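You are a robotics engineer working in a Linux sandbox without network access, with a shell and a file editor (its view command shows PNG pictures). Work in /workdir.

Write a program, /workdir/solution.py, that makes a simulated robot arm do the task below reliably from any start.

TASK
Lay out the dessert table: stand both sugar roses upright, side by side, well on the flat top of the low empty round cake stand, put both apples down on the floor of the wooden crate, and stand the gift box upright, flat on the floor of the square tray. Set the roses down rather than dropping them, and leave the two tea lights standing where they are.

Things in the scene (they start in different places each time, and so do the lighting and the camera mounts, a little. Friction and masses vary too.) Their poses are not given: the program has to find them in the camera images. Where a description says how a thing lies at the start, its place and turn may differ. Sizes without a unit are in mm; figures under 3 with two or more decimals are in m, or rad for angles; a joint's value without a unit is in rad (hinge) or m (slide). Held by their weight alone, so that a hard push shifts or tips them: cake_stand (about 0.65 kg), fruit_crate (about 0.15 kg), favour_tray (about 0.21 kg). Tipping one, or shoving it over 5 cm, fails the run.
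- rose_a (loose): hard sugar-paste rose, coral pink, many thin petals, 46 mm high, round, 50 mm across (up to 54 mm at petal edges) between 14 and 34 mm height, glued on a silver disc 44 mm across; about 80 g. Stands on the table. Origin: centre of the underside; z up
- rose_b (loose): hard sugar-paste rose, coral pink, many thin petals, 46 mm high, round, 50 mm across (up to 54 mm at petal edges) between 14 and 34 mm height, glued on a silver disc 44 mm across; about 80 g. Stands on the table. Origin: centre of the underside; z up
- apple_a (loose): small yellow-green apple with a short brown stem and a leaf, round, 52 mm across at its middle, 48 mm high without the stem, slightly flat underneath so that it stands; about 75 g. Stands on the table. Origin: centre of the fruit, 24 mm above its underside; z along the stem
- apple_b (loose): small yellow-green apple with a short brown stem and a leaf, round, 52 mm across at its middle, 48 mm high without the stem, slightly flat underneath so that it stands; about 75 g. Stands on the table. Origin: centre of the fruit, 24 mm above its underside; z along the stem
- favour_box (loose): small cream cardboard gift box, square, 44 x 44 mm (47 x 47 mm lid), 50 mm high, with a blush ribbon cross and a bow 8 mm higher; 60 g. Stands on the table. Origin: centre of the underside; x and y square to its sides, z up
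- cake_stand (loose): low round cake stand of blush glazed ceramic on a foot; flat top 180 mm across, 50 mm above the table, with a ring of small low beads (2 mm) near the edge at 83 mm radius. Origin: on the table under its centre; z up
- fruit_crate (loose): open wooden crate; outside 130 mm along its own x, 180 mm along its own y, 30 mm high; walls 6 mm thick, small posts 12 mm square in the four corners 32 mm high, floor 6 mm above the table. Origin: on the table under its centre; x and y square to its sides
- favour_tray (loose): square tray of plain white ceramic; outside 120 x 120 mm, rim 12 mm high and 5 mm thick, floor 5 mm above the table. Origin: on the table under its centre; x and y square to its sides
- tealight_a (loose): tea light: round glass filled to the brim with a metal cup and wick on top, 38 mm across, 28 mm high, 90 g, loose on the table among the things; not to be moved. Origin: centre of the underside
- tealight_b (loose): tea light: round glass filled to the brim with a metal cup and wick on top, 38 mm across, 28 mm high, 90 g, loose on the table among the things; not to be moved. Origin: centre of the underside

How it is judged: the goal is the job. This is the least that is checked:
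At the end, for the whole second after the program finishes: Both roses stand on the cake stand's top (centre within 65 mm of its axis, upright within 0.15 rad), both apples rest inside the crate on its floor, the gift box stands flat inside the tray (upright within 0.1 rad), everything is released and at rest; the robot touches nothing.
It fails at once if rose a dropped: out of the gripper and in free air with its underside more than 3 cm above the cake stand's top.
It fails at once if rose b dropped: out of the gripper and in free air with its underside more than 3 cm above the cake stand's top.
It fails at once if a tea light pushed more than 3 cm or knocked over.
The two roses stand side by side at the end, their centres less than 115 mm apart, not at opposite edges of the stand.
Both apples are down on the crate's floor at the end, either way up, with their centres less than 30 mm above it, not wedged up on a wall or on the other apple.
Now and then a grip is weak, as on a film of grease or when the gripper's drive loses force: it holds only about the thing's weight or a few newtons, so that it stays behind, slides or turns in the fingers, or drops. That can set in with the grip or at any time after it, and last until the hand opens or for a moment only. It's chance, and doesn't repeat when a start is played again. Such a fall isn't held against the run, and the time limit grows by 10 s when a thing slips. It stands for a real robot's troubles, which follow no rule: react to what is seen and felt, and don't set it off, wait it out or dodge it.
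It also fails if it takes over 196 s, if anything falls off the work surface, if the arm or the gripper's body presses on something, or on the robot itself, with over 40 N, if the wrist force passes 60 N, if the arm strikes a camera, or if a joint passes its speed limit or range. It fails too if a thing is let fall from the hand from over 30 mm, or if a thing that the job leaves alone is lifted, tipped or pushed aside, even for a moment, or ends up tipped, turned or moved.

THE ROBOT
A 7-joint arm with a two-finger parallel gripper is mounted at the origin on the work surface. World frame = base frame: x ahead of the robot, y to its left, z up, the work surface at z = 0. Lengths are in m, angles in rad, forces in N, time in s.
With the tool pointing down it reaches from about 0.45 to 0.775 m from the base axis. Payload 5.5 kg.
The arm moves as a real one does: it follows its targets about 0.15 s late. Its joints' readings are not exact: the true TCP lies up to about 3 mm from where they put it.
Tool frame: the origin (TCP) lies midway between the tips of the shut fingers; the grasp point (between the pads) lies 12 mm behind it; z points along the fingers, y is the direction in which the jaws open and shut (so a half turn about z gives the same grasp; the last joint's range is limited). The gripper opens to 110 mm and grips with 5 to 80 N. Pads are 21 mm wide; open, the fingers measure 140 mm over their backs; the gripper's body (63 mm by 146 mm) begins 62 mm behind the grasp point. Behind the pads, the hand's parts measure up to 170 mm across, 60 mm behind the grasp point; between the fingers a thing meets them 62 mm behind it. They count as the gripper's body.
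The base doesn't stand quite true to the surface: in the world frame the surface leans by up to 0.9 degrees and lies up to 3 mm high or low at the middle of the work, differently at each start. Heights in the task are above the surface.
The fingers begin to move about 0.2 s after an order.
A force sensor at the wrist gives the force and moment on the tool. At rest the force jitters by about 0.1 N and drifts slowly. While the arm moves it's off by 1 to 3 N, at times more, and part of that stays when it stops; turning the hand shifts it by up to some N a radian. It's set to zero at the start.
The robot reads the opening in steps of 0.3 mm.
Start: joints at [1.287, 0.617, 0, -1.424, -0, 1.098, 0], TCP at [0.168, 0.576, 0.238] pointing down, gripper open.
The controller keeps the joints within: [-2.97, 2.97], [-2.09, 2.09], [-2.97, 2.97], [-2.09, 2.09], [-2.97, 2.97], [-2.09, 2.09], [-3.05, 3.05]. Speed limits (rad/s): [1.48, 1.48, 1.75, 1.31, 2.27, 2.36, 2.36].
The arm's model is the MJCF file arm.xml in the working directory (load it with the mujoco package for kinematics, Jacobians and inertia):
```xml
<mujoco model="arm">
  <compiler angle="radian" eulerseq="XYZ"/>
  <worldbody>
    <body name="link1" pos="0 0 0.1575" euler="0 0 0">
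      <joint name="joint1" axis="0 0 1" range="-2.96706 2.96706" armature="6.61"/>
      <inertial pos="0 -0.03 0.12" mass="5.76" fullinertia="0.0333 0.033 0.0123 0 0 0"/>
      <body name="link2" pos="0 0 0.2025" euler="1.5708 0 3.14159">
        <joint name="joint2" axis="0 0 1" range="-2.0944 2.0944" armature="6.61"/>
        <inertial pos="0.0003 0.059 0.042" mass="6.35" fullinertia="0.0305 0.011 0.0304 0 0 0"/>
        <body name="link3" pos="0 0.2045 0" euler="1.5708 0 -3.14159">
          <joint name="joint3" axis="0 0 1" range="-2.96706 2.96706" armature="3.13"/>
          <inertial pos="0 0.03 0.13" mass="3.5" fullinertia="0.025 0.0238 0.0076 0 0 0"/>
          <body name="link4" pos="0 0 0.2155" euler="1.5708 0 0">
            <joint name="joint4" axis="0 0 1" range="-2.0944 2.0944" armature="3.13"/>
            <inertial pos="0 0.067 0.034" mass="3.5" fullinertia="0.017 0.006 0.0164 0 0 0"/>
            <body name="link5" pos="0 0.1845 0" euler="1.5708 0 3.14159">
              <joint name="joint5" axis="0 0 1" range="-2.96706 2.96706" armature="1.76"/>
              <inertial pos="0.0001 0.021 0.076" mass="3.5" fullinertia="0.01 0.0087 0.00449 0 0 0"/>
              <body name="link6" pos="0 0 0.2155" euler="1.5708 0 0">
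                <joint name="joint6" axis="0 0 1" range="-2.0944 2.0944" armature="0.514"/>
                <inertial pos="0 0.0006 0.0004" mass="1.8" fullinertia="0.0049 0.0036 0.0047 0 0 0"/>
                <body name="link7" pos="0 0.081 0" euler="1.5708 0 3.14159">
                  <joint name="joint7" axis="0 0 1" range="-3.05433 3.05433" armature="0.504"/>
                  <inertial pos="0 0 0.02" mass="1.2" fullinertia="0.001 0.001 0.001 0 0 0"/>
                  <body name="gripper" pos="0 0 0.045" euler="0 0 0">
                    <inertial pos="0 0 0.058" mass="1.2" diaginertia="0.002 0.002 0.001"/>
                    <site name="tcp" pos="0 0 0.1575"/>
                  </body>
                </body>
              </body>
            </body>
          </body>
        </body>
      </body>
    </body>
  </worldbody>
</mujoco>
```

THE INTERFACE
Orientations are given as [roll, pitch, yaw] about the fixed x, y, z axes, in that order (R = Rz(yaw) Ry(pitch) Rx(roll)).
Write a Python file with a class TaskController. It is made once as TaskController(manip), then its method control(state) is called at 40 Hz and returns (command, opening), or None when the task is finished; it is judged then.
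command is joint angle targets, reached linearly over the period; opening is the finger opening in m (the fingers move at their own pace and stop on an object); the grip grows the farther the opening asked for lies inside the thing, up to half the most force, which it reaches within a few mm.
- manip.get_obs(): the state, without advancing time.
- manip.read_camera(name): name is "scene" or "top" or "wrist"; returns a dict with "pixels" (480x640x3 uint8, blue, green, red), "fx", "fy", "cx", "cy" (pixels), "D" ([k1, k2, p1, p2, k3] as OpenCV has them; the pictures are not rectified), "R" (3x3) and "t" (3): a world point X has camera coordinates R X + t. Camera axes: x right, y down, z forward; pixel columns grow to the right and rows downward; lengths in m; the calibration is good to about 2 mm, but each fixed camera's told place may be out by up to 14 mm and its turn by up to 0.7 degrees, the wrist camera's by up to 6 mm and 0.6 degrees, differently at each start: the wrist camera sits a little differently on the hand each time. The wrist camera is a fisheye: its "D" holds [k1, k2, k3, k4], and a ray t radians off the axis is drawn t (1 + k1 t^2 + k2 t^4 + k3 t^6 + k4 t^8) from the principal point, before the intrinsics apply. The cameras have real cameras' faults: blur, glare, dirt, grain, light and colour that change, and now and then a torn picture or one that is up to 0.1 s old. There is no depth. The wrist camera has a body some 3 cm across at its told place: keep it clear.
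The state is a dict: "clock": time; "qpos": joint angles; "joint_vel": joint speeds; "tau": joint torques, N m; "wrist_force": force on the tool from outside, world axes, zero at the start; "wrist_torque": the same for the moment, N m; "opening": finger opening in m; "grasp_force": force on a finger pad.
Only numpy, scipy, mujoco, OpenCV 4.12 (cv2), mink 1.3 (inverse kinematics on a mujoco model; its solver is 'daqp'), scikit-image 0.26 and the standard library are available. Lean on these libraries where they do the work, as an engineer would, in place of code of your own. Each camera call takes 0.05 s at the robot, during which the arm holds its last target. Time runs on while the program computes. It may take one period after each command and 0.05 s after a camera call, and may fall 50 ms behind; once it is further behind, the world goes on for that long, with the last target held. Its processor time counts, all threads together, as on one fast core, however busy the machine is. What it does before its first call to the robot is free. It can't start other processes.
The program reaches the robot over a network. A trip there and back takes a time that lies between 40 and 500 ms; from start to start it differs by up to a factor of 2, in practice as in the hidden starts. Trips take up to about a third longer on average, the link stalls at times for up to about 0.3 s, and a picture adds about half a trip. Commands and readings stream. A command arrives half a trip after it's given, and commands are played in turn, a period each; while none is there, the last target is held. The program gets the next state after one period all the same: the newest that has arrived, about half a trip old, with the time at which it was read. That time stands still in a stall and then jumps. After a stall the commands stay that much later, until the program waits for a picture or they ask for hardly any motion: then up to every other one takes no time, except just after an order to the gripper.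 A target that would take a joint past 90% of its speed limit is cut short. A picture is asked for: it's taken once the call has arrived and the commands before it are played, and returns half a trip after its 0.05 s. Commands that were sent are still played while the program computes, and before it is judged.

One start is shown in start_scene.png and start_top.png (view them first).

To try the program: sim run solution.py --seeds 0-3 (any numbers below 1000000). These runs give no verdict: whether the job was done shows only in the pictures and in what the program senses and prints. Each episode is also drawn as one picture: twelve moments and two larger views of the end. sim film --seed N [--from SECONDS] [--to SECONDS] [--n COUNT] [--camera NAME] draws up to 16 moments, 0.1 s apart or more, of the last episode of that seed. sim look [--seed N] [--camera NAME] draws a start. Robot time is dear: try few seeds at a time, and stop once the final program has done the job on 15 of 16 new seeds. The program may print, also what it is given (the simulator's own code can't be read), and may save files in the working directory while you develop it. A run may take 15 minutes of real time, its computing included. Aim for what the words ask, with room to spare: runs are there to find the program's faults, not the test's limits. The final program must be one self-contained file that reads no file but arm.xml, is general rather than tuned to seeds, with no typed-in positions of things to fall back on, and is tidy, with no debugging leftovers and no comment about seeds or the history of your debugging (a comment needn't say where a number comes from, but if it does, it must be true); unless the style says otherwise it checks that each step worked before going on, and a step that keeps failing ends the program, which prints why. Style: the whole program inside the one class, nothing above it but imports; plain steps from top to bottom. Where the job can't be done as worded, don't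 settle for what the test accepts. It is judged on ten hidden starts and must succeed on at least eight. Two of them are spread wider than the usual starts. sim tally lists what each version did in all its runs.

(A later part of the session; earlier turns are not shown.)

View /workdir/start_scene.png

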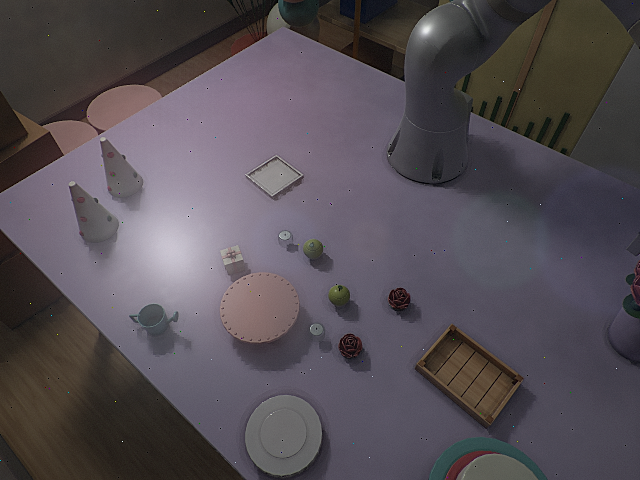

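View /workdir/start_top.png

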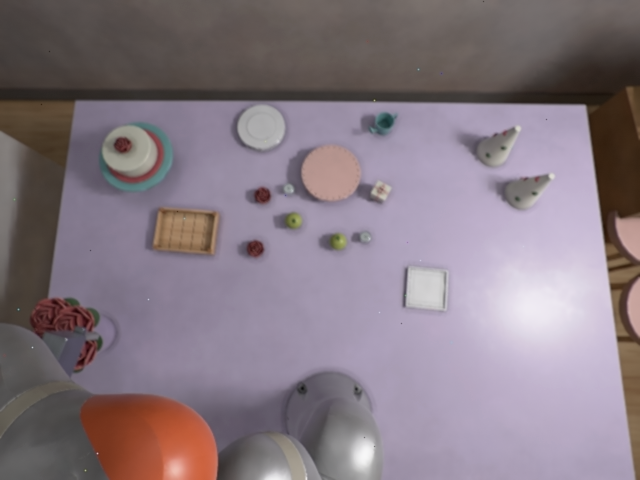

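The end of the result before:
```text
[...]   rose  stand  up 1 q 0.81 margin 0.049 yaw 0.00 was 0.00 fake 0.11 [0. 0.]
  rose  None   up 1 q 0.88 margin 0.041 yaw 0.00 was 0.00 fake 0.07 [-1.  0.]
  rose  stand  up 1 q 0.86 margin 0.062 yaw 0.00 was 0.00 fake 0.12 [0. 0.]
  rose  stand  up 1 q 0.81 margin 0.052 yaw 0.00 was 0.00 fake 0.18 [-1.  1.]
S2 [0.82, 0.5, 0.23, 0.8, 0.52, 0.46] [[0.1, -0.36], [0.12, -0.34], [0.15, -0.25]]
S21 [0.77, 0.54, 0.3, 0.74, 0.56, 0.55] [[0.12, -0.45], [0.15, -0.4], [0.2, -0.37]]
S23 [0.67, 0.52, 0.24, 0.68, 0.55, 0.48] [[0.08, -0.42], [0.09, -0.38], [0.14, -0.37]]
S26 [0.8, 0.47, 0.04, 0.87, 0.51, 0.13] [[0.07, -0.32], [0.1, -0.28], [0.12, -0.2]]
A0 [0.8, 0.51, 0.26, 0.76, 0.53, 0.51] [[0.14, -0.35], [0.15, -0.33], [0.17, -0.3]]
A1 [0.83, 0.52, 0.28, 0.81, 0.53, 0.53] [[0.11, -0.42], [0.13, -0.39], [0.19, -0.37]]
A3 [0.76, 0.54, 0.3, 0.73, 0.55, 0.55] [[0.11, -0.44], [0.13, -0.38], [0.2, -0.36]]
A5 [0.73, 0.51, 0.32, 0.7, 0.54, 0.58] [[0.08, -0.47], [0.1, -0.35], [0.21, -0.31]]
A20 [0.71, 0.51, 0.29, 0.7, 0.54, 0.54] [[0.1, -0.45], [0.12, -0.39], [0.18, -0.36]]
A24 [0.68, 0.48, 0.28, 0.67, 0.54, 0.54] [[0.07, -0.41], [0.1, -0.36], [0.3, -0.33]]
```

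```bash
cd /workdir; PYTHONPATH=dev python - <<'EOF'
from ed import Ed
e=Ed()
e.between("    @staticmethod\n    def chroma(","    def make_view(","")
e.rep("""        view.picture = cv2.GaussianBlur(shot["pixels"].astype(np.float32), (0, 0), 0.8)
        view.colour = self.chroma(view.picture)
        hidden = np.ones(view.picture.shape[:2], np.uint8)
""","""        smooth = cv2.GaussianBlur(shot["pixels"].astype(np.float32), (0, 0), 0.8)
        blue, green, red = cv2.split(np.log(smooth + 4))
        view.colour = np.dstack([red - green, blue - green])
        hidden = np.ones(green.shape, np.uint8)
""")
e.rep("""            pixels = self.project(view, patch)
            colours = self.sample(view, pixels)
            if thing.kind == "rose":
                colours = np.where(np.isnan(colours), np.nan, self.unveiled(view, pixels))
""","""            colours = self.sample(view, self.project(view, patch))
""")
e.between("    def top_down(","        count = np.isfinite(layers)",'''    def top_down(self, views, level, steepest=False):
        """A colour map of the plane at this height: the median of the views that look down on it.
        All views together outvote glare; the steepest alone draw truer outlines."""
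        points = self.to_world(np.dstack([self.grid, np.full(self.grid.shape[:2], level)]))
        slants = np.array([np.linalg.norm(self.grid - view.eye[:2], axis=2) / view.eye[2] for view in views])
        layers = np.full((len(views), *self.grid.shape), np.nan, np.float32)
        for layer, slant, view in zip(layers, slants, views):
            pixels = np.full(self.grid.shape, -9.0)
            pixels[slant < 1.3] = self.project(view, points[slant < 1.3])
            layer[:] = self.sample(view, pixels)
        if steepest:
            layers[slants > np.where(np.isnan(layers[..., 0]), np.inf, slants).min(0) + 0.4] = np.nan
''')
e.between("        maps = {level:","                thing = self.new_thing",'''        common = self.top_down(views, self.KINDS["apple"]["level"])
        free = self.within(0.34, 0.81, 1.1)
        self.things = []
        for name, kind in self.KINDS.items():
            colours = self.top_down(views, kind["level"], steepest=True) if "floor" in kind else common
            for _ in range(kind["count"]):
                allowed = free if "floor" in kind else free & self.within(0, 0.785, 1.0)
                score, xy, yaw = self.best_match(name, colours, allowed)
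                if score < 0.12:
                    return name
''')
e.rep("np.median(maps[thing.level][inside], axis=0)","np.median(colours[inside], axis=0)")
e.rep("cv2.blur(maps[0.028], (3, 3))","cv2.blur(common, (3, 3))")
e.rep("colour=(0.15, -0.38)","colour=(0.12, -0.38)")
e.between("    def examine(","    def pick(",'''    def examine(self, thing):
        """Look at a thing from close above until it is seen where and how it was expected."""
        for _ in range(6):
            xy, attitude, support = thing.xy, thing.attitude, thing.support
            match, views = yield from self.close_look(thing)
            expected = np.linalg.norm(match.xy - xy) < 0.005 and np.allclose(match.attitude, attitude)
            if thing.trusted and (match.quality < 0.65 or match.margin < 0.02):
                if not (expected and match.quality > 0.45):
                    print(f"The {thing.kind} is hard to see; going by where it was last seen or felt.")
                return
            if match.quality < (0.45 if expected else 0.65):
                views = yield from self.survey()
                match = self.search(thing, views, 2.0)
                if match.quality < 0.5:
                    raise RuntimeError(f"cannot find the {thing.kind} any more")

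            thing.xy, thing.yaw, thing.attitude = match.xy, match.yaw, match.attitude
            thing.support = self.support_at(match.xy)
            if thing.support is None and thing.attitude[2, 2] > 0.5:
                if self.fit([thing], views)[0] < 0.6:
                    thing.xy, thing.yaw = match.xy, match.yaw
            thing.trusted = expected and thing.support is support
            if thing.trusted:
                return
        raise RuntimeError(f"the {thing.kind} is not seen at rest")

    def close_look(self, thing):
        """(match, views) from above a thing, and in doubt from its other side too."""
        above = thing.xy * np.clip(np.linalg.norm(thing.xy), 0.425, 0.78) / np.linalg.norm(thing.xy)
        turns = [grasp.pose[3] for grasp in self.grasps(thing)]
        yield from self.move([*above, self.CRUISE, turns[0], 0])
        first = yield from self.look(2)
        match = self.search(thing, first, 0.16)
        if match.quality > 0.65 and match.margin > 0.03:
            return match, first

        turn = next((turn for turn in turns if 2 < abs(turn - turns[0]) < 4), -np.copysign(1.5, turns[0]))
        yield from self.move([*above, self.CRUISE, turn, 0])
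        second = yield from self.look(1)
        both = self.search(thing, first[:1] + second, 0.16)
        if both.quality > 0.65:
            return both, first[:1] + second
        return max((match, first), (self.search(thing, second, 0.16), second), key=lambda look: look[0].quality)

''')
e.rep("support=None, tries=0,","support=None, tries=0, trusted=True,")
e.between("        yield from self.retreat()\n        yield from self.examine(thing)","    def in_place(",'''        if not placed:
            for other in self.things:
                other.trusted = False       # anything may have been bumped
        thing.trusted = placed and not self.weakened
        yield from self.retreat()
        yield from self.examine(thing)
        if gripped and not placed:
            for twin in self.named(thing.kind):
                if twin is not thing and self.in_place(twin):
                    yield from self.examine(twin)

''')
e.save()
EOF
sed -i 's/M=c.top_down(V,.028)/M=c.top_down(V,.028,True)/; s/(((.15,-.38),1),((.16,-.34),1.4))/(((.12,-.38),1),)/' dev/cr.py
export OMP_NUM_THREADS=1; python dev/cr.py S2 S21 S23 S26 A0 A1 A3 A5 A20 A24 >/tmp/a & python dev/fa.py S2 S21 S23 S26 A0 A1 A24 A26 A27 >/tmp/c & python dev/pl.py > /tmp/b; wait; cat /tmp/a /tmp/c /tmp/b
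python - <<'EOF'
import sys,pickle,numpy as np
sys.path.insert(0,'.')
from solution import TaskController as T
np.set_printoptions(precision=3,suppress=True)
rec=pickle.load(open('dev/data/S21.pkl','rb'))[0]; c=T(None); c.find_all([c.make_view(r[1],*c.hand_at(r[3]),0.11) for r in rec])
for kind in ('apple','rose','box'):
  goal=c.named(c.KINDS[kind]['goal'])[0]; old=goal.xy
  for r,b in ((.44,.59),(.42,.8),(.41,-.85),(.40,0),(.76,0),(.78,-.2)):
    goal.xy=r*np.array([np.cos(b),np.sin(b)]); keep=c.things; c.things=[goal]+c.named(kind); out=[]; sv=[(t,t.xy) for t in c.named(kind)]
    for t in c.named(kind):
        c.pose=np.array([*t.xy,t.grip,0,0]); c.grip_height=t.grip
        try: p=c.first_reachable(c.spots(t,goal),t); out.append((((p.pose[:2]-goal.xy)*1e3).round().tolist(),'tilt %.2f room %.0f'%(c.tilt(p.pose),p.room*1e3))); t.xy=p.pose[:2]; t.support=goal
        except RuntimeError as e: out.append(str(e))
    print(kind,r,b,out); c.things=keep
    for t,xy in sv: t.xy=xy; t.support=None
  goal.xy=old
EOF
```

```text
S2 [0.75, 0.5, 0.22] [[0.09, -0.36], [0.12, -0.33], [0.15, -0.21]]
S21 [0.8, 0.51, 0.27] [[0.12, -0.45], [0.15, -0.4], [0.19, -0.36]]
S23 [0.74, 0.53, 0.24] [[0.08, -0.42], [0.09, -0.38], [0.14, -0.36]]
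S26 [0.8, 0.49, 0.05] [[0.07, -0.32], [0.1, -0.28], [0.12, -0.2]]
A0 [0.83, 0.5, 0.26] [[0.13, -0.34], [0.15, -0.32], [0.17, -0.28]]
A1 [0.82, 0.51, 0.28] [[0.11, -0.41], [0.13, -0.39], [0.2, -0.36]]
A3 [0.79, 0.54, 0.29] [[0.11, -0.44], [0.13, -0.39], [0.2, -0.36]]
A5 [0.81, 0.52, 0.3] [[0.07, -0.45], [0.1, -0.35], [0.19, -0.31]]
A20 [0.83, 0.53, 0.27] [[0.09, -0.44], [0.12, -0.39], [0.16, -0.36]]
A24 [0.75, 0.5, 0.22] [[0.08, -0.43], [0.11, -0.36], [0.28, -0.33]]
S2 None [0.92 0.99 0.89 0.88 0.83 0.92 0.9  0.89 1.   0.82] wrong crate [0.36] [(0.07, [0.43, -0.17]), (0.09, [0.44, 0.01])]
S21 None [0.99 0.97 0.94 0.98 1.   0.9  0.97 0.93 0.96 0.96] wrong crate [0.43] [(0.06, [0.43, 0.12]), (0.11, [0.74, 0.07])]
S23 None [0.99 0.94 0.96 1.   1.   0.99 0.98 0.95 0.99 0.99] wrong crate [0.42] [(0.07, [0.59, -0.19]), (0.27, [0.62, -0.39])]
S26 None [0.97 1.   0.9  1.   0.94 0.97 1.   0.94 0.92 0.96] wrong crate [0.45] [(0.07, [0.47, 0.05]), (0.09, [0.23, -0.29])]
A0 None [1.   0.98 0.78 1.   1.   0.98 1.   0.84 0.96 0.86] wrong crate [0.47] [(0.21, [0.34, 0.2]), (0.19, [0.47, 0.36])]
A1 None [0.98 1.   0.87 1.   1.   0.99 0.99 0.93 0.96 0.96] wrong crate [0.45] [(0.13, [0.36, 0.11]), (0.13, [0.5, -0.27])]
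A24 None [0.94 0.99 0.77 1.   1.   1.   1.   1.   0.94 0.92] wrong crate [0.44] [(0.17, [0.39, 0.1]), (0.13, [0.38, 0.09])]
A26 None [0.97 1.   0.93 1.   0.9  0.98 0.94 0.82 0.92 0.98] wrong crate [0.46] [(0.08, [0.44, 0.27]), (0.12, [0.43, 0.25])]
A27 None [1.   0.99 0.99 1.   0.97 0.97 0.92 0.99 0.77 0.94] wrong crate [0.36] [(0.1, [0.44, -0.17]), (0.13, [0.48, -0.26])]
apple 0.44 0.59 [([8.0, 37.0], 'tilt 0.00 room 11'), ([-8.0, -37.0], 'tilt 0.02 room 11')]
apple 0.42 0.8 [([8.0, 37.0], 'tilt 0.00 room 11'), ([-8.0, -37.0], 'tilt 0.11 room 10')]
apple 0.41 -0.85 [([-8.0, -37.0], 'tilt 0.00 room 11'), ([8.0, 37.0], 'tilt 0.11 room 10')]
apple 0.4 0 [([12.0, 52.0], 'tilt 0.01 room 11'), ([-8.0, -37.0], 'tilt 0.09 room 10')]
apple 0.76 0 [([8.0, 37.0], 'tilt 0.00 room 11'), ([-8.0, -37.0], 'tilt 0.00 room 11')]
apple 0.78 -0.2 [([8.0, 37.0], 'tilt 0.00 room 11'), ([-12.0, -52.0], 'tilt 0.00 room 11')]
rose 0.44 0.59 [([-11.0, 33.0], 'tilt 0.00 room 13'), ([11.0, -33.0], 'tilt 0.00 room 13')]
rose 0.42 0.8 [([-11.0, 33.0], 'tilt 0.00 room 13'), ([28.0, -21.0], 'tilt 0.00 room 13')]
rose 0.41 -0.85 [([-11.0, -33.0], 'tilt 0.00 room 13'), ([28.0, 21.0], 'tilt 0.03 room 12')]
rose 0.4 0 [([28.0, 21.0], 'tilt 0.00 room 13'), ([11.0, -33.0], 'tilt 0.04 room 11')]
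rose 0.76 0 [([-35.0, 0.0], 'tilt 0.00 room 13'), ([35.0, -0.0], 'tilt 0.00 room 13')]
rose 0.78 -0.2 [([-35.0, 0.0], 'tilt 0.00 room 13'), ([35.0, -0.0], 'tilt -0.02 room 13')]
box 0.44 0.59 [([0.0, 0.0], 'tilt 0.00 room 14')]
box 0.42 0.8 [([0.0, 0.0], 'tilt 0.00 room 14')]
box 0.41 -0.85 [([0.0, 0.0], 'tilt 0.04 room 13')]
box 0.4 0 [([0.0, 0.0], 'tilt 0.07 room 13')]
box 0.76 0 [([0.0, 0.0], 'tilt 0.00 room 14')]
box 0.78 -0.2 [([0.0, 0.0], 'tilt 0.00 room 14')]
Traceback (most recent call last):
  File "/workdir/dev/pl.py", line 18, in <module>
    stage='spot'; p=c.first_reachable(c.spots(th,c.named(th.goal)[0]),th); c.route(th,p.pose); C[th.kind,'ok']+=1
                                      ~~~~~~~^^^^^^^^^^^^^^^^^^^^^^^^
  File "/workdir/solution.py", line 348, in spots
    height = goal.floor + self.grip_height
             ~~~~~~~~~~~^~~~~~~~~~~~~~~~~~
TypeError: unsupported operand type(s) for +: 'float' and 'NoneType'
```

```bash
cd /workdir; PYTHONPATH=dev python - <<'EOF'
from ed import Ed
e=Ed()
e.rep("        gripped = yield from self.pick(thing)\n","        upright = thing.attitude[2, 2] > 0.5\n        gripped = yield from self.pick(thing)\n")
e.rep("placed and not self.weakened","placed and upright and not self.weakened")
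e.save()
s=open('dev/wrap.py').read()
s=s.replace("n=len(s.log); yield from super().place(th)","n=len(s.log); r=yield from super().place(th)").rstrip()+"\n        return r\n"
s=s.replace("pickle.dump((s.rec,","pickle.dump((s.rec[:60],")
open('dev/wrap.py','w').write(s)
EOF
cat > dev/sum.py <<'EOF'
import re,sys
for l in open(sys.argv[1]):
    if re.search(r'drawn|printed',l): continue
    m=re.search(r'd \[ *(-?\d+)\. +(-?\d+)\.\].*up 1 q (\S+) m (\S+)',l)
    if m and abs(int(m[1]))<3 and abs(int(m[2]))<3 and float(m[3])>.76 and float(m[4])>.03: continue
    print(re.sub(r' lean 0.0| end \S+|True ','',l.rstrip()))
EOF
cat solution.py dev/wrap.py > dev/dbg.py; for s in 21 23 26 28; do sim run dev/dbg.py --seeds $s > dev/o$s.txt 2>&1 & done; wait; cat dev/o2[1368].txt > dev/out2.txt; python dev/sum.py dev/out2.txt
```

```text
seed 21: ran (107.37 s, 3.77 s of it while the program computed)
  peaks (forces smoothed over 0.04 s; joint_speed as a share of its limit): {'wrist_N': 28.66, 'joint_speed': 0.75}
    crate 0.80/0.28; stand 0.88/0.06; tray 0.85/0.18; apple 0.89; apple 0.87/0.01; rose 0.79; rose 0.71/0.01; box 0.60/0.21; tea light 0.63; tea light 0.54/0.31;
    cam [ 2.02  2.7   2.49  0.97  0.15 -3.25] [ 2.31 -2.51 -7.42]
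       [z 23 turn -2.5 open 75 room 94]   pick w 50.1 f 40.0 dF 2.1   [z 29 turn -2.4 open 67 room 11]   down dz 3.0 peak 32.6 t 4.2 w 50.1 f 40.0
       [z 23 turn -1.8 open 75 room 40]   pick w 50.1 f 40.0 dF 2.2   [z 29 turn -2.3 open 67 room 11]   down dz 1.2 peak 23.3 t 5.6 w 50.1 f 40.0
       [z 30 turn -1.7 open 70 room 57]   pick w 44.0 f 39.9 dF 5.3   [z 35 turn -1.4 open 62 room 14]   down dz -2.0 peak 10.7 t 5.8 w 44.0 f 39.9
    70.1 rose [ 668. -268.] d [ 3. -1.] None up 1 q 0.93 m 0.038
       [z 25 turn -0.7 open 75 room 41]   pick w 49.0 f 40.0 dF 2.6   [z 75 turn -0.4 open 67 room 13]   down dz 1.9 peak 20.3 t 3.6 w 49.0 f 40.0
       [z 25 turn -0.2 open 75 room 35]   pick w 49.3 f 40.0 dF 1.7   [z 75 turn -1.1 open 67 room 13]   down dz 0.7 peak 12.5 t 4.0 w 49.3 f 40.0
    The table is laid.
    /workdir/dev/data/r_1799221394450966287.pkl
1 run
seed 23: ran (118.93 s, 3.79 s of it while the program computed)
  peaks (forces smoothed over 0.04 s; joint_speed as a share of its limit): {'wrist_N': 15.62, 'joint_speed': 0.75}
    crate 0.74/0.26; stand 0.84/0.04; tray 0.91/0.49; apple 0.91; apple 0.88/0.00; rose 0.77; rose 0.71/0.01; box 0.45/0.12; tea light 0.63; tea light 0.60/0.34;
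    cam [-1.03  0.78  6.6   1.54  4.72 -4.92] [ 4.48  6.05 -6.95]
       [z 23 turn -1.9 open 75 room 37]   pick w 50.1 f 40.0 dF 1.3   [z 29 turn -0.5 open 67 room 11]   down dz 1.0 peak 16.5 t 5.6 w 50.1 f 40.0
       [z 23 turn -0.8 open 75 room 44]No firm grip on the apple.
       pick w 50.1 f 40.0 dF 0.5   [z 29 turn -0.6 open 67 room 11]   down dz -0.1 peak 17.8 t 5.5 w 50.1 f 40.0
       [z 30 turn -1.2 open 70 room 49]   pick w 44.0 f 40.0 dF 2.2   [z 35 turn -0.6 open 62 room 14]   down dz -0.1 peak 11.6 t 6.3 w 44.0 f 39.9
       [z 25 turn -0.9 open 75 room 40]   pick w 49.0 f 40.0 dF 2.1   [z 75 turn -0.7 open 67 room 13]   down dz -0.1 peak 15.6 t 4.5 w 49.0 f 40.0
       [z 25 turn -1.2 open 75 room 35]   pick w 49.0 f 40.0 dF 1.3   [z 75 turn -1.6 open 67 room 13]   down dz -0.1 peak 18.4 t 4.6 w 49.0 f 40.0
    The table is laid.
    /workdir/dev/data/r_1799221395900939825.pkl
1 run
seed 26: ran (125.71 s, 4.97 s of it while the program computed)
  peaks (forces smoothed over 0.04 s; joint_speed as a share of its limit): {'wrist_N': 28.54, 'joint_speed': 0.77}
    crate 0.80/0.19; stand 0.81/0.07; tray 0.85/0.15; apple 0.90; apple 0.71/0.00; rose 0.72; rose 0.50/0.00; box 0.51/0.14; tea light 0.70; tea light 0.60/0.11;
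    cam [-2.01 -6.94  8.42  0.62  5.55  0.5 ] [ 0.85  2.21 -7.28]
       [z 23 turn -1.3 open 75 room 34]   pick w 50.1 f 40.0 dF 2.0   [z 29 turn -2.2 open 67 room 11]   down dz 1.6 peak 14.8 t 5.1 w 50.1 f 40.0
       [z 23 turn -2.7 open 75 room 81]   pick w 50.1 f 40.0 dF 2.4   [z 29 turn -2.3 open 67 room 11]   down dz 1.3 peak 11.7 t 6.1 w 50.1 f 40.0
       [z 30 turn -2.6 open 70 room 63]   pick w 44.0 f 40.0 dF 2.0   [z 35 turn -2.8 open 62 room 14]   down dz -1.0 peak 11.5 t 4.7 w 44.0 f 40.0
       [z 25 turn -2.0 open 75 room 33]No firm grip on the rose.
       pick w 49.3 f 40.0 dF 0.5   [z 75 turn -2.0 open 67 room 13]   down dz 0.3 peak 4.0 t 5.4 w 49.6 f 27.1
       WEAK from 79.3 (carry, z 25) to 87.0 gf 27.1
       [z 25 turn -1.9 open 75 room 79]No firm grip on the rose.
       pick w 49.0 f 40.0 dF 0.3   [z 75 turn -1.6 open 67 room 13]   down dz -0.4 peak 32.1 t 4.4 w 49.0 f 40.0
    rose 0.55; 108.7 rose [ 385. -212.] d [-1. -2.] ('stand', [10.0, 31.0]) up 1 q 0.72 m 0.030
    rose 0.41; 112.3 rose [ 385. -210.] d [-1.  0.] ('stand', [10.0, 33.0]) up 1 q 0.58 m 0.010
    rose 0.33; 112.3 rose [ 387. -207.] d [1. 3.] ('stand', [12.0, 36.0]) up 0 q 0.49 m 0.021
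    rose 0.02; 114.1 rose [ 399. -311.] d [ 35. -35.] ('stand', [24.0, -68.0]) up 0 q 0.30 m 0.054
    rose 0.04; 117.1 rose [ 429. -273.] d [65.  4.] ('stand', [54.0, -30.0]) up 0 q 0.22 m 0.040
    rose 0.30; 117.1 rose [ 365. -276.] d [1. 0.] ('stand', [-10.0, -33.0]) up 0 q 0.46 m 0.042
    The rose is hard to see; going by where it was last seen or felt.
    The table is laid.
    /workdir/dev/data/r_1799221445531224680.pkl
1 run
seed 28: ran (35.88 s, 2.58 s of it while the program computed)
  peaks (forces smoothed over 0.04 s; joint_speed as a share of its limit): {'wrist_N': 5.83, 'joint_speed': 0.76}
    crate 0.80/0.18; stand 0.89/0.07; tray 0.85/0.13; apple 0.81; apple 0.62/0.01; rose 0.09;
    cam [0. 0. 0. 0. 0. 0.] [0. 0. 0.]
    crate 0.80/0.18; stand 0.89/0.07; tray 0.86/0.13; apple 0.80; apple 0.62/0.00; rose 0.08;
    cam [0. 0. 0. 0. 0. 0.] [0. 0. 0.]
    Stopped: cannot find a rose
    /workdir/dev/data/r_1799221198266983161.pkl
1 run
```

```bash
cd /workdir/dev/data; mv r_1799221394450966287.pkl B21.pkl; mv r_1799221395900939825.pkl B23.pkl; mv r_1799221445531224680.pkl B26.pkl; mv r_1799221198266983161.pkl S28.pkl; cd /workdir; python - <<'EOF'
import sys,pickle,cv2,numpy as np
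sys.path.insert(0,'.')
from solution import TaskController as T
rec=pickle.load(open(f'dev/data/S28.pkl','rb'))[0][:8]; c=T(None); V=[c.make_view(r[1],*c.hand_at(r[3]),0.11) for r in rec]
M=c.top_down(V,0.028).transpose(1,0,2)[::-1,::-1]
g=lambda a,s: cv2.resize(cv2.applyColorMap(np.clip(128+a*128/s,0,255).astype(np.uint8),cv2.COLORMAP_TURBO),(640,400))
I=[r[1]['pixels'][:400] for r in rec]
cv2.imwrite('dev/m.png',np.vstack([np.hstack(I[:3]),np.hstack([I[3],I[5],I[6]]),np.hstack([I[7],g(M[...,0],.3),g(M[...,1],.45)])]))
EOF
```

View /workdir/dev/m.png

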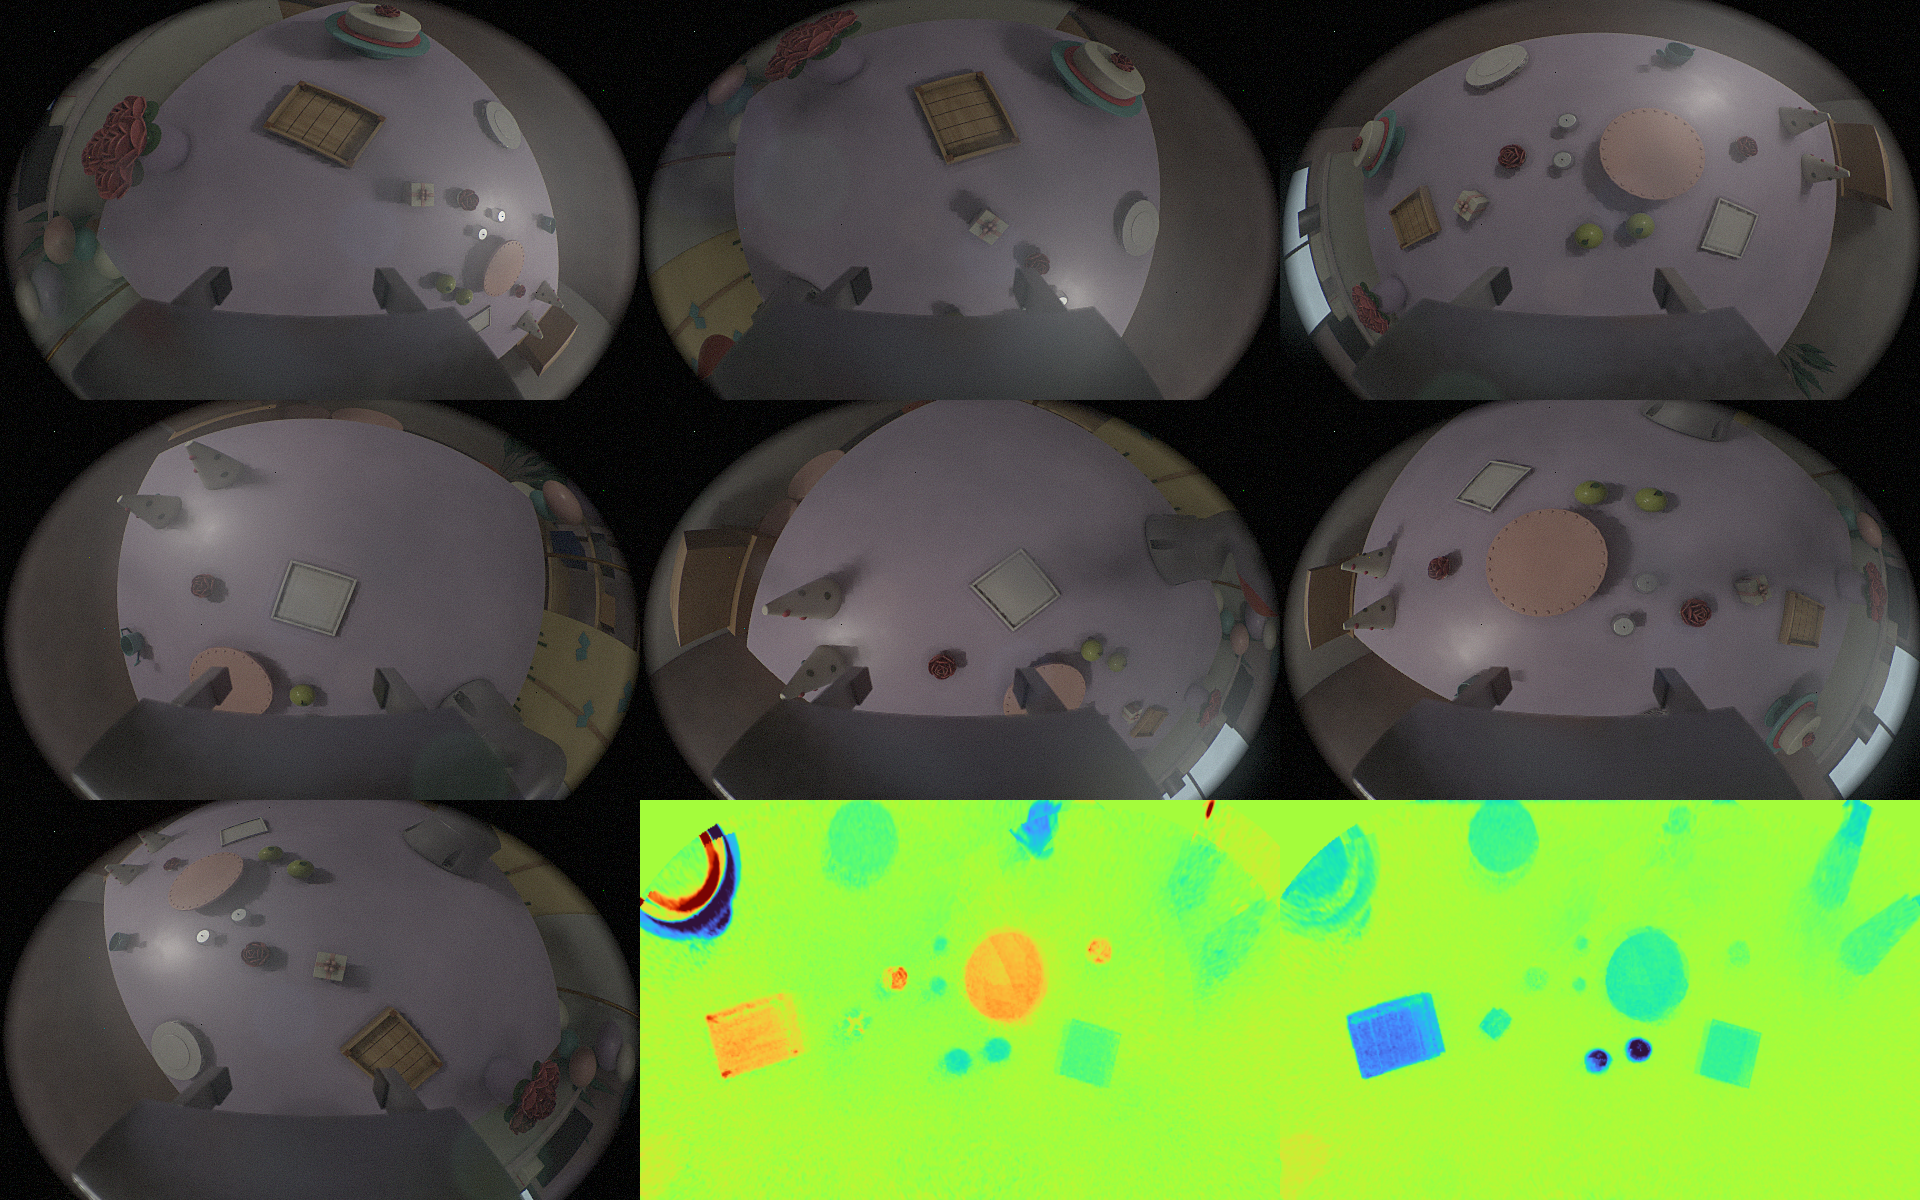

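```bash
cd /workdir; PYTHONPATH=dev python - <<'EOF'
from ed import Ed
e=Ed()
e.between("    def top_down(","        points = self.to_world(np.dstack([self.grid",'''    def top_down(self, views, kind, floor=0.0):
        """A colour map to look for a kind in, from the views that look down on each cell.

        For big things only the steepest views count, which draw the truest outlines. For vivid
        ones the view least washed out by glare counts. For pale ones, which glare can mimic,
        all views vote."""
        kind = self.KINDS[kind]
        level = floor + kind["level"]
''')
e.rep("        if steepest:\n",'''        if np.linalg.norm(kind["colour"]) > 0.3 and "floor" not in kind:
            clearest = np.nan_to_num(layers @ kind["colour"], nan=-1).argmax(0)
            return np.nan_to_num(np.take_along_axis(layers, clearest[None, ..., None], 0)[0])
        if "floor" in kind:
''')
e.rep("""        common = self.top_down(views, self.KINDS["apple"]["level"])\n""","")
e.rep("""self.top_down(views, kind["level"], steepest=True) if "floor" in kind else common""","self.top_down(views, name)")
e.rep("cv2.blur(common, (3, 3))",'cv2.blur(self.top_down(views, "box"), (3, 3))')
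e.rep("""self.top_down(views, stand.floor + thing.level),
                           self.top_down(views, thing.level))""","""self.top_down(views, thing.kind, stand.floor), self.top_down(views, thing.kind))""")
e.rep("""        best = max(matches, key=lambda match: match.quality)
""","""        best = max(matches, key=lambda match: match.quality)
        if best.quality < 0.65:     # too poor a picture to tell that it has fallen
            best = max((match for match in matches if match.attitude[2, 2] > 0.5), key=lambda match: match.quality)
""")
e.rep("match.quality > 0.45","match.quality > 0.4")
e.rep("(0.45 if expected else 0.65)","(0.4 if expected else 0.65)")
e.rep("""            for other in self.things:
                other.trusted = False       # anything may have been bumped
""","""            for other in self.things:       # whatever is on the table or close by may have been bumped
                if other.support is None or np.linalg.norm(other.xy - thing.xy) < 0.15:
                    other.trusted = False
""")
e.rep("placed and upright and not self.weakened","placed and upright")
e.save()
EOF
cat > dev/fa.py <<'EOF'
import sys,pickle,time,numpy as np
sys.path.insert(0,'.')
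from solution import TaskController as T
np.set_printoptions(precision=2,suppress=True,linewidth=170)
class D(T):
    def best_match(s,k,*a):
        r=super().best_match(k,*a); print(k[:3],'%.2f'%r[0],end='')
        if len(s.named(k))==s.KINDS[k]['count']-1: print('/%.2f'%super().best_match(k,a[0],a[1]&~s.footprint(k,s.grid-r[1],r[2],0.015))[0],end='')
        print('; ',end=''); s.c0=getattr(s,'c0',[])+[r[1]]; return r
for f in sys.argv[1:]:
    rec=pickle.load(open(f'dev/data/{f}.pkl','rb'))[0][:8 if f[0] in 'SBC' else 6]; c=D(None); V=[c.make_view(r[1],*c.hand_at(r[3]),0.11) for r in rec]
    print(f,end=' '); t=time.process_time(); r=c.find_all(V); t=time.process_time()-t
    print('\n    ',r,c.fit(c.things,V),'moved',np.array([np.linalg.norm(t.xy-x)*1e3 for t,x in zip(c.things,c.c0)]).round(),'%.1fs'%t)
EOF
export OMP_NUM_THREADS=1; python dev/fa.py S28 S2 S26 S21 S23 >/tmp/a & python dev/fa.py A0 A1 A3 A5 A20 >/tmp/b & python dev/fa.py A22 A24 A25 A27 A26 > /tmp/c; wait; cat /tmp/a /tmp/b /tmp/c
```

```text
S28 cra 0.80/0.18; sta 0.89/0.07; tra 0.85/0.13; app 0.71; app 0.65/0.11; ros 0.71; ros 0.66/0.06; box 0.61/0.12; tea 0.61; tea 0.58/0.07; 
     None [0.99 0.99 0.89 0.96 0.88 0.55 0.63 0.9  0.81 0.71] moved [5. 4. 3. 4. 6. 2. 7. 2. 2. 3.] 9.7s
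S2 cra 0.75/0.23; sta 0.96/0.10; tra 0.88/0.14; app 0.64; app 0.63/0.22; ros 0.59; ros 0.56/0.24; box 0.58/0.10; tea 0.59; tea 0.47/0.14; 
     None [0.92 0.99 0.89 0.83 0.88 0.9  0.92 0.89 1.   0.83] moved [6. 5. 4. 6. 9. 7. 8. 9. 2. 2.] 9.4s
S26 cra 0.80/0.19; sta 0.81/0.07; tra 0.85/0.15; app 0.57; app 0.53/0.12; ros 0.58; ros 0.56/0.11; box 0.51/0.14; tea 0.70; tea 0.60/0.13; 
     None [0.97 1.   0.88 0.94 1.   1.   0.97 0.94 0.92 0.97] moved [ 4.  5.  3.  7.  8.  8. 16.  3.  2.  2.] 11.8s
S21 cra 0.80/0.28; sta 0.88/0.06; tra 0.85/0.18; app 0.65; app 0.54/0.23; ros 0.45; ros 0.40/0.30; box 0.60/0.21; tea 0.63; tea 0.54/0.35; 
     None [0.99 0.97 0.94 0.98 1.   0.9  0.97 0.93 0.96 0.96] moved [ 1.  2.  2.  2.  9. 20. 13.  8.  0.  2.] 10.2s
S23 cra 0.74/0.26; sta 0.84/0.05; tra 0.91/0.49; app 0.62; app 0.62/0.28; ros 0.49; ros 0.43/0.41; box 0.45/0.12; tea 0.63; tea 0.60/0.37; 
     None [1.   0.94 0.96 1.   1.   0.99 0.98 0.95 0.99 0.99] moved [ 6.  3.  2. 11.  8. 16. 26.  7.  2.  1.] 8.4s
A0 cra 0.83/0.26; sta 0.92/0.09; tra 0.79/0.14; app 0.71; app 0.64/0.17; ros 0.57; ros 0.55/0.11; box 0.59/0.19; tea 0.60; tea 0.55/0.14; 
     None [1.   0.98 0.78 1.   1.   0.98 1.   0.83 0.96 0.86] moved [ 3.  3.  3.  4.  7.  8.  7. 17.  5.  4.] 9.8s
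A1 cra 0.82/0.28; sta 0.92/0.07; tra 0.72/0.12; app 0.77; app 0.75/0.05; ros 0.46; ros 0.42/0.15; box 0.58/0.17; tea 0.74; tea 0.63/0.11; 
     None [0.98 1.   0.87 1.   1.   0.99 0.99 0.93 0.96 0.96] moved [ 5.  4.  5.  5.  2. 15. 11. 11.  4.  1.] 9.1s
A3 cra 0.79/0.30; sta 0.96/0.06; tra 0.81/0.15; app 0.76; app 0.63/0.14; ros 0.52; ros 0.52/0.26; box 0.45/0.17; tea 0.80; tea 0.77/0.16; 
     None [0.98 0.98 0.97 1.   1.   0.94 0.93 0.97 0.96 0.91] moved [ 2.  1.  0.  2.  6. 17.  7.  8.  0.  2.] 8.9s
A5 cra 0.81/0.31; sta 0.94/0.07; tra 0.89/0.13; app 0.60; app 0.58/0.24; ros 0.53; ros 0.48/0.17; box 0.46/0.38; tea 0.71; tea 0.68/0.22; 
     None [0.92 1.   1.   1.   1.   1.   0.96 0.91 0.99 0.95] moved [ 5.  3.  3. 11. 11. 11.  9. 16.  4.  4.] 9.5s
A20 cra 0.83/0.31; sta 0.90/0.05; tra 0.89/0.14; app 0.69; app 0.63/0.24; ros 0.57; ros 0.43/0.13; box 0.45/0.22; tea 0.79; tea 0.78/0.12; 
     None [0.99 1.   0.99 1.   1.   0.95 1.   0.96 0.93 0.95] moved [ 2.  0.  2.  5. 10.  3.  4.  8.  1.  0.] 8.1s
A22 cra 0.86/0.30; sta 0.96/0.04; tra 0.88/0.13; app 0.84; app 0.80/0.06; ros 0.57; ros 0.51/0.16; box 0.50/0.10; tea 0.77; tea 0.76/0.10; 
     None [0.9  0.96 0.96 1.   1.   1.   0.99 0.93 0.86 0.85] moved [ 1.  2.  3.  1.  2.  6. 16.  4.  1.  1.] 9.4s
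A24 cra 0.75/0.24; sta 0.94/0.14; tra 0.85/0.14; app 0.68; app 0.64/0.32; ros 0.48; ros 0.46/0.27; box 0.41/0.13; tea 0.67; tea 0.64/0.09; 
     None [0.94 0.99 0.77 1.   1.   1.   1.   1.   0.94 0.93] moved [10.  6.  6.  6.  7. 16. 12. 11.  6.  4.] 9.4s
A25 cra 0.80/0.29; sta 0.91/0.08; tra 0.77/0.16; app 0.64; app 0.63/0.10; ros 0.54; ros 0.48/0.23; box 0.56/0.20; tea 0.73; tea 0.69/0.05; 
     None [0.91 1.   0.89 1.   1.   0.94 0.98 0.99 0.96 0.97] moved [ 3.  6.  5.  4.  4. 21. 13.  5.  3.  5.] 9.7s
A27 cra 0.80/0.20; sta 0.81/0.10; tra 0.87/0.15; app 0.77; app 0.62/0.07; ros 0.62; ros 0.56/0.35; box 0.55/0.20; tea 0.82; tea 0.67/0.11; 
     None [1.   0.99 0.99 0.97 1.   0.92 0.97 0.99 0.77 0.94] moved [ 3.  3.  3.  3.  4.  6. 22.  5.  4.  4.] 8.3s
A26 cra 0.82/0.18; sta 0.55/0.06; tra 0.86/0.15; app 0.75; app 0.66/0.02; ros 0.77; ros 0.62/0.05; box 0.64/0.16; tea 0.75; tea 0.67/0.10; 
     None [0.95 1.   0.93 0.9  1.   0.98 0.94 0.82 0.92 0.98] moved [4. 5. 3. 3. 4. 8. 5. 6. 2. 3.] 9.3s
```

```bash
cd /workdir; PYTHONPATH=dev python - <<'EOF'
from ed import Ed
e=Ed()
e.between('        if np.linalg.norm(kind["colour"]) > 0.3',"    # ---------------------------------------------------------------- finding",'''        if "floor" in kind:
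            layers[slants > np.where(np.isnan(layers[..., 0]), np.inf, slants).min(0) + 0.4] = np.nan
        count = np.isfinite(layers).sum(0, keepdims=True)
        middle = np.take_along_axis(np.sort(layers, axis=0), np.r_[(count - 1) // 2, count // 2], 0)
        if "faint" in kind:
            return np.nan_to_num(np.where(np.array(kind["colour"]) > 0, middle[1], middle[0]))
        return np.nan_to_num(middle.mean(0))

''')
e.between('        """A colour map to look for a kind in',"        kind = self.KINDS[kind]",'''        """A colour map to look for a kind in: the median of the views that look down on each cell.
        For big things only the steepest views count, as they draw the truest outlines."""
''')
e.between("    @staticmethod\n    def likeness(","    def footprint(",'''    def likeness(self, colours, kind):
        """0 to 1: how well hue and strength agree with a kind's colour."""
        ratio = (colours[..., 0] + 1j * colours[..., 1]) / complex(*self.KINDS[kind]["colour"])
        strength = np.log(np.abs(ratio) + 1e-6)
        strength -= np.clip(strength, np.log(self.KINDS[kind].get("faint", 1)), 0)
        return np.exp(-(np.angle(ratio) / 0.6) ** 2 - (strength / 0.8) ** 4).astype(np.float32)

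''')
e.rep('self.likeness(colours, self.KINDS[kind]["colour"])','self.likeness(colours, kind)')
e.rep('colour=(0.38, -0.09), aspect','colour=(0.38, -0.09), faint=0.35, aspect')
e.rep('colour=(-0.10, -0.56), aspect','colour=(-0.10, -0.56), faint=0.85, aspect')
e.rep("floor: where things rest on or in it.","floor: where things rest on or in it;\n    # faint: the share of its colour that glare may leave of a vivid thing.")
e.save()
EOF
export OMP_NUM_THREADS=1; python dev/fa.py S28 S2 S26 S21 S23 >/tmp/a & python dev/fa.py A0 A1 A3 A5 A20 >/tmp/b & python dev/fa.py A22 A24 A25 A27 A26 > /tmp/c; wait; cat /tmp/a /tmp/b /tmp/c
```

```text
S28 cra 0.80/0.18; sta 0.89/0.07; tra 0.85/0.13; app 0.83; app 0.73/0.01; ros 0.70; ros 0.58/0.04; box 0.61/0.12; tea 0.61; tea 0.58/0.07; 
     None [0.99 0.99 0.9  0.96 0.88 0.55 0.63 0.9  0.82 0.71] moved [5. 4. 3. 4. 4. 5. 5. 2. 2. 3.] 11.5s
S2 cra 0.75/0.23; sta 0.96/0.10; tra 0.88/0.14; app 0.85; app 0.71/0.04; ros 0.78; ros 0.69/0.04; box 0.58/0.08; tea 0.59; tea 0.47/0.09; 
     None [0.92 0.99 0.89 0.88 0.83 0.92 0.9  0.89 1.   0.83] moved [6. 5. 4. 4. 4. 5. 3. 9. 2. 2.] 10.3s
S26 cra 0.80/0.19; sta 0.81/0.07; tra 0.85/0.15; app 0.91; app 0.83/0.00; ros 0.73; ros 0.72/0.03; box 0.51/0.14; tea 0.70; tea 0.60/0.11; 
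     None [0.97 1.   0.89 1.   0.94 0.97 1.   0.94 0.92 0.96] moved [4. 5. 3. 3. 5. 3. 7. 3. 2. 2.] 8.6s
S21 cra 0.80/0.28; sta 0.88/0.06; tra 0.85/0.18; app 0.88; app 0.84/0.10; ros 0.67; ros 0.56/0.13; box 0.60/0.21; tea 0.63; tea 0.54/0.31; 
     None [0.99 0.97 0.94 0.98 1.   0.9  0.97 0.93 0.96 0.96] moved [ 1.  2.  2.  1.  3.  3. 10.  8.  0.  2.] 8.4s
S23 cra 0.74/0.26; sta 0.84/0.05; tra 0.91/0.49; app 0.90; app 0.88/0.02; ros 0.66; ros 0.56/0.15; box 0.45/0.12; tea 0.63; tea 0.60/0.34; 
     None [1.   0.94 0.96 1.   1.   0.99 0.98 0.95 0.99 0.99] moved [6. 3. 2. 2. 5. 3. 8. 7. 2. 1.] 7.7s
A0 cra 0.83/0.26; sta 0.92/0.09; tra 0.79/0.14; app 0.90; app 0.82/0.04; ros 0.70; ros 0.69/0.06; box 0.59/0.19; tea 0.60; tea 0.55/0.12; 
     None [1.   0.98 0.78 1.   1.   1.   0.98 0.83 0.96 0.86] moved [ 3.  3.  3.  5.  2.  4.  2. 17.  5.  4.] 8.6s
A1 cra 0.82/0.28; sta 0.92/0.07; tra 0.72/0.12; app 0.91; app 0.84/0.11; ros 0.70; ros 0.66/0.16; box 0.58/0.17; tea 0.74; tea 0.63/0.11; 
     None [0.98 1.   0.87 1.   1.   1.   0.99 0.93 0.96 0.96] moved [ 5.  4.  5.  5.  2.  5.  4. 10.  4.  1.] 6.9s
A3 cra 0.79/0.30; sta 0.96/0.06; tra 0.81/0.15; app 0.93; app 0.89/0.11; ros 0.74; ros 0.69/0.11; box 0.45/0.17; tea 0.80; tea 0.77/0.16; 
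     None [0.98 0.98 0.96 1.   1.   0.94 0.93 0.97 0.97 0.9 ] moved [2. 1. 0. 1. 2. 2. 4. 8. 0. 2.] 8.3s
A5 cra 0.81/0.31; sta 0.94/0.07; tra 0.89/0.13; app 0.92; app 0.90/0.11; ros 0.72; ros 0.71/0.08; box 0.46/0.38; tea 0.71; tea 0.68/0.22; 
     None [0.9  1.   1.   1.   1.   0.96 1.   0.91 0.99 0.95] moved [ 5.  3.  3.  4.  3.  3.  1. 16.  4.  4.] 7.2s
A20 cra 0.83/0.31; sta 0.90/0.05; tra 0.89/0.14; app 0.90; app 0.89/0.14; ros 0.71; ros 0.70/0.10; box 0.45/0.22; tea 0.79; tea 0.78/0.12; 
     None [0.99 1.   0.98 1.   1.   0.95 1.   0.96 0.93 0.95] moved [2. 0. 2. 3. 1. 3. 3. 8. 1. 0.] 7.8s
A22 cra 0.86/0.30; sta 0.96/0.04; tra 0.88/0.13; app 0.92; app 0.89/0.12; ros 0.70; ros 0.70/0.07; box 0.50/0.10; tea 0.77; tea 0.76/0.10; 
     None [0.9  0.96 0.96 1.   1.   0.99 1.   0.93 0.86 0.85] moved [1. 2. 3. 3. 2. 2. 2. 4. 1. 1.] 10.4s
A24 cra 0.75/0.24; sta 0.94/0.14; tra 0.85/0.14; app 0.89; app 0.86/0.08; ros 0.67; ros 0.60/0.40; box 0.41/0.13; tea 0.67; tea 0.64/0.09; 
     None [0.94 0.99 0.77 1.   1.   1.   1.   1.   0.94 0.93] moved [10.  6.  6.  4.  3.  3.  9. 11.  6.  4.] 8.4s
A25 cra 0.80/0.29; sta 0.91/0.08; tra 0.77/0.16; app 0.89; app 0.84/0.13; ros 0.72; ros 0.55/0.09; box 0.56/0.20; tea 0.73; tea 0.69/0.05; 
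     None [0.91 1.   0.89 1.   1.   0.93 0.99 0.99 0.96 0.97] moved [3. 6. 5. 2. 3. 2. 7. 5. 3. 5.] 9.3s
A27 cra 0.80/0.20; sta 0.81/0.10; tra 0.87/0.15; app 0.91; app 0.88/0.09; ros 0.76; ros 0.75/0.07; box 0.55/0.20; tea 0.82; tea 0.67/0.11; 
     None [1.   0.99 0.99 0.97 1.   0.92 0.97 0.98 0.77 0.94] moved [3. 3. 3. 5. 4. 6. 2. 5. 4. 4.] 7.8s
A26 cra 0.82/0.18; sta 0.55/0.06; tra 0.86/0.15; app 0.87; app 0.61/0.01; ros 0.79; ros 0.73/0.07; box 0.64/0.16; tea 0.75; tea 0.67/0.10; 
     None [0.95 1.   0.93 1.   0.9  0.98 0.94 0.82 0.92 0.98] moved [4. 5. 3. 2. 3. 7. 6. 6. 2. 3.] 7.1s
```

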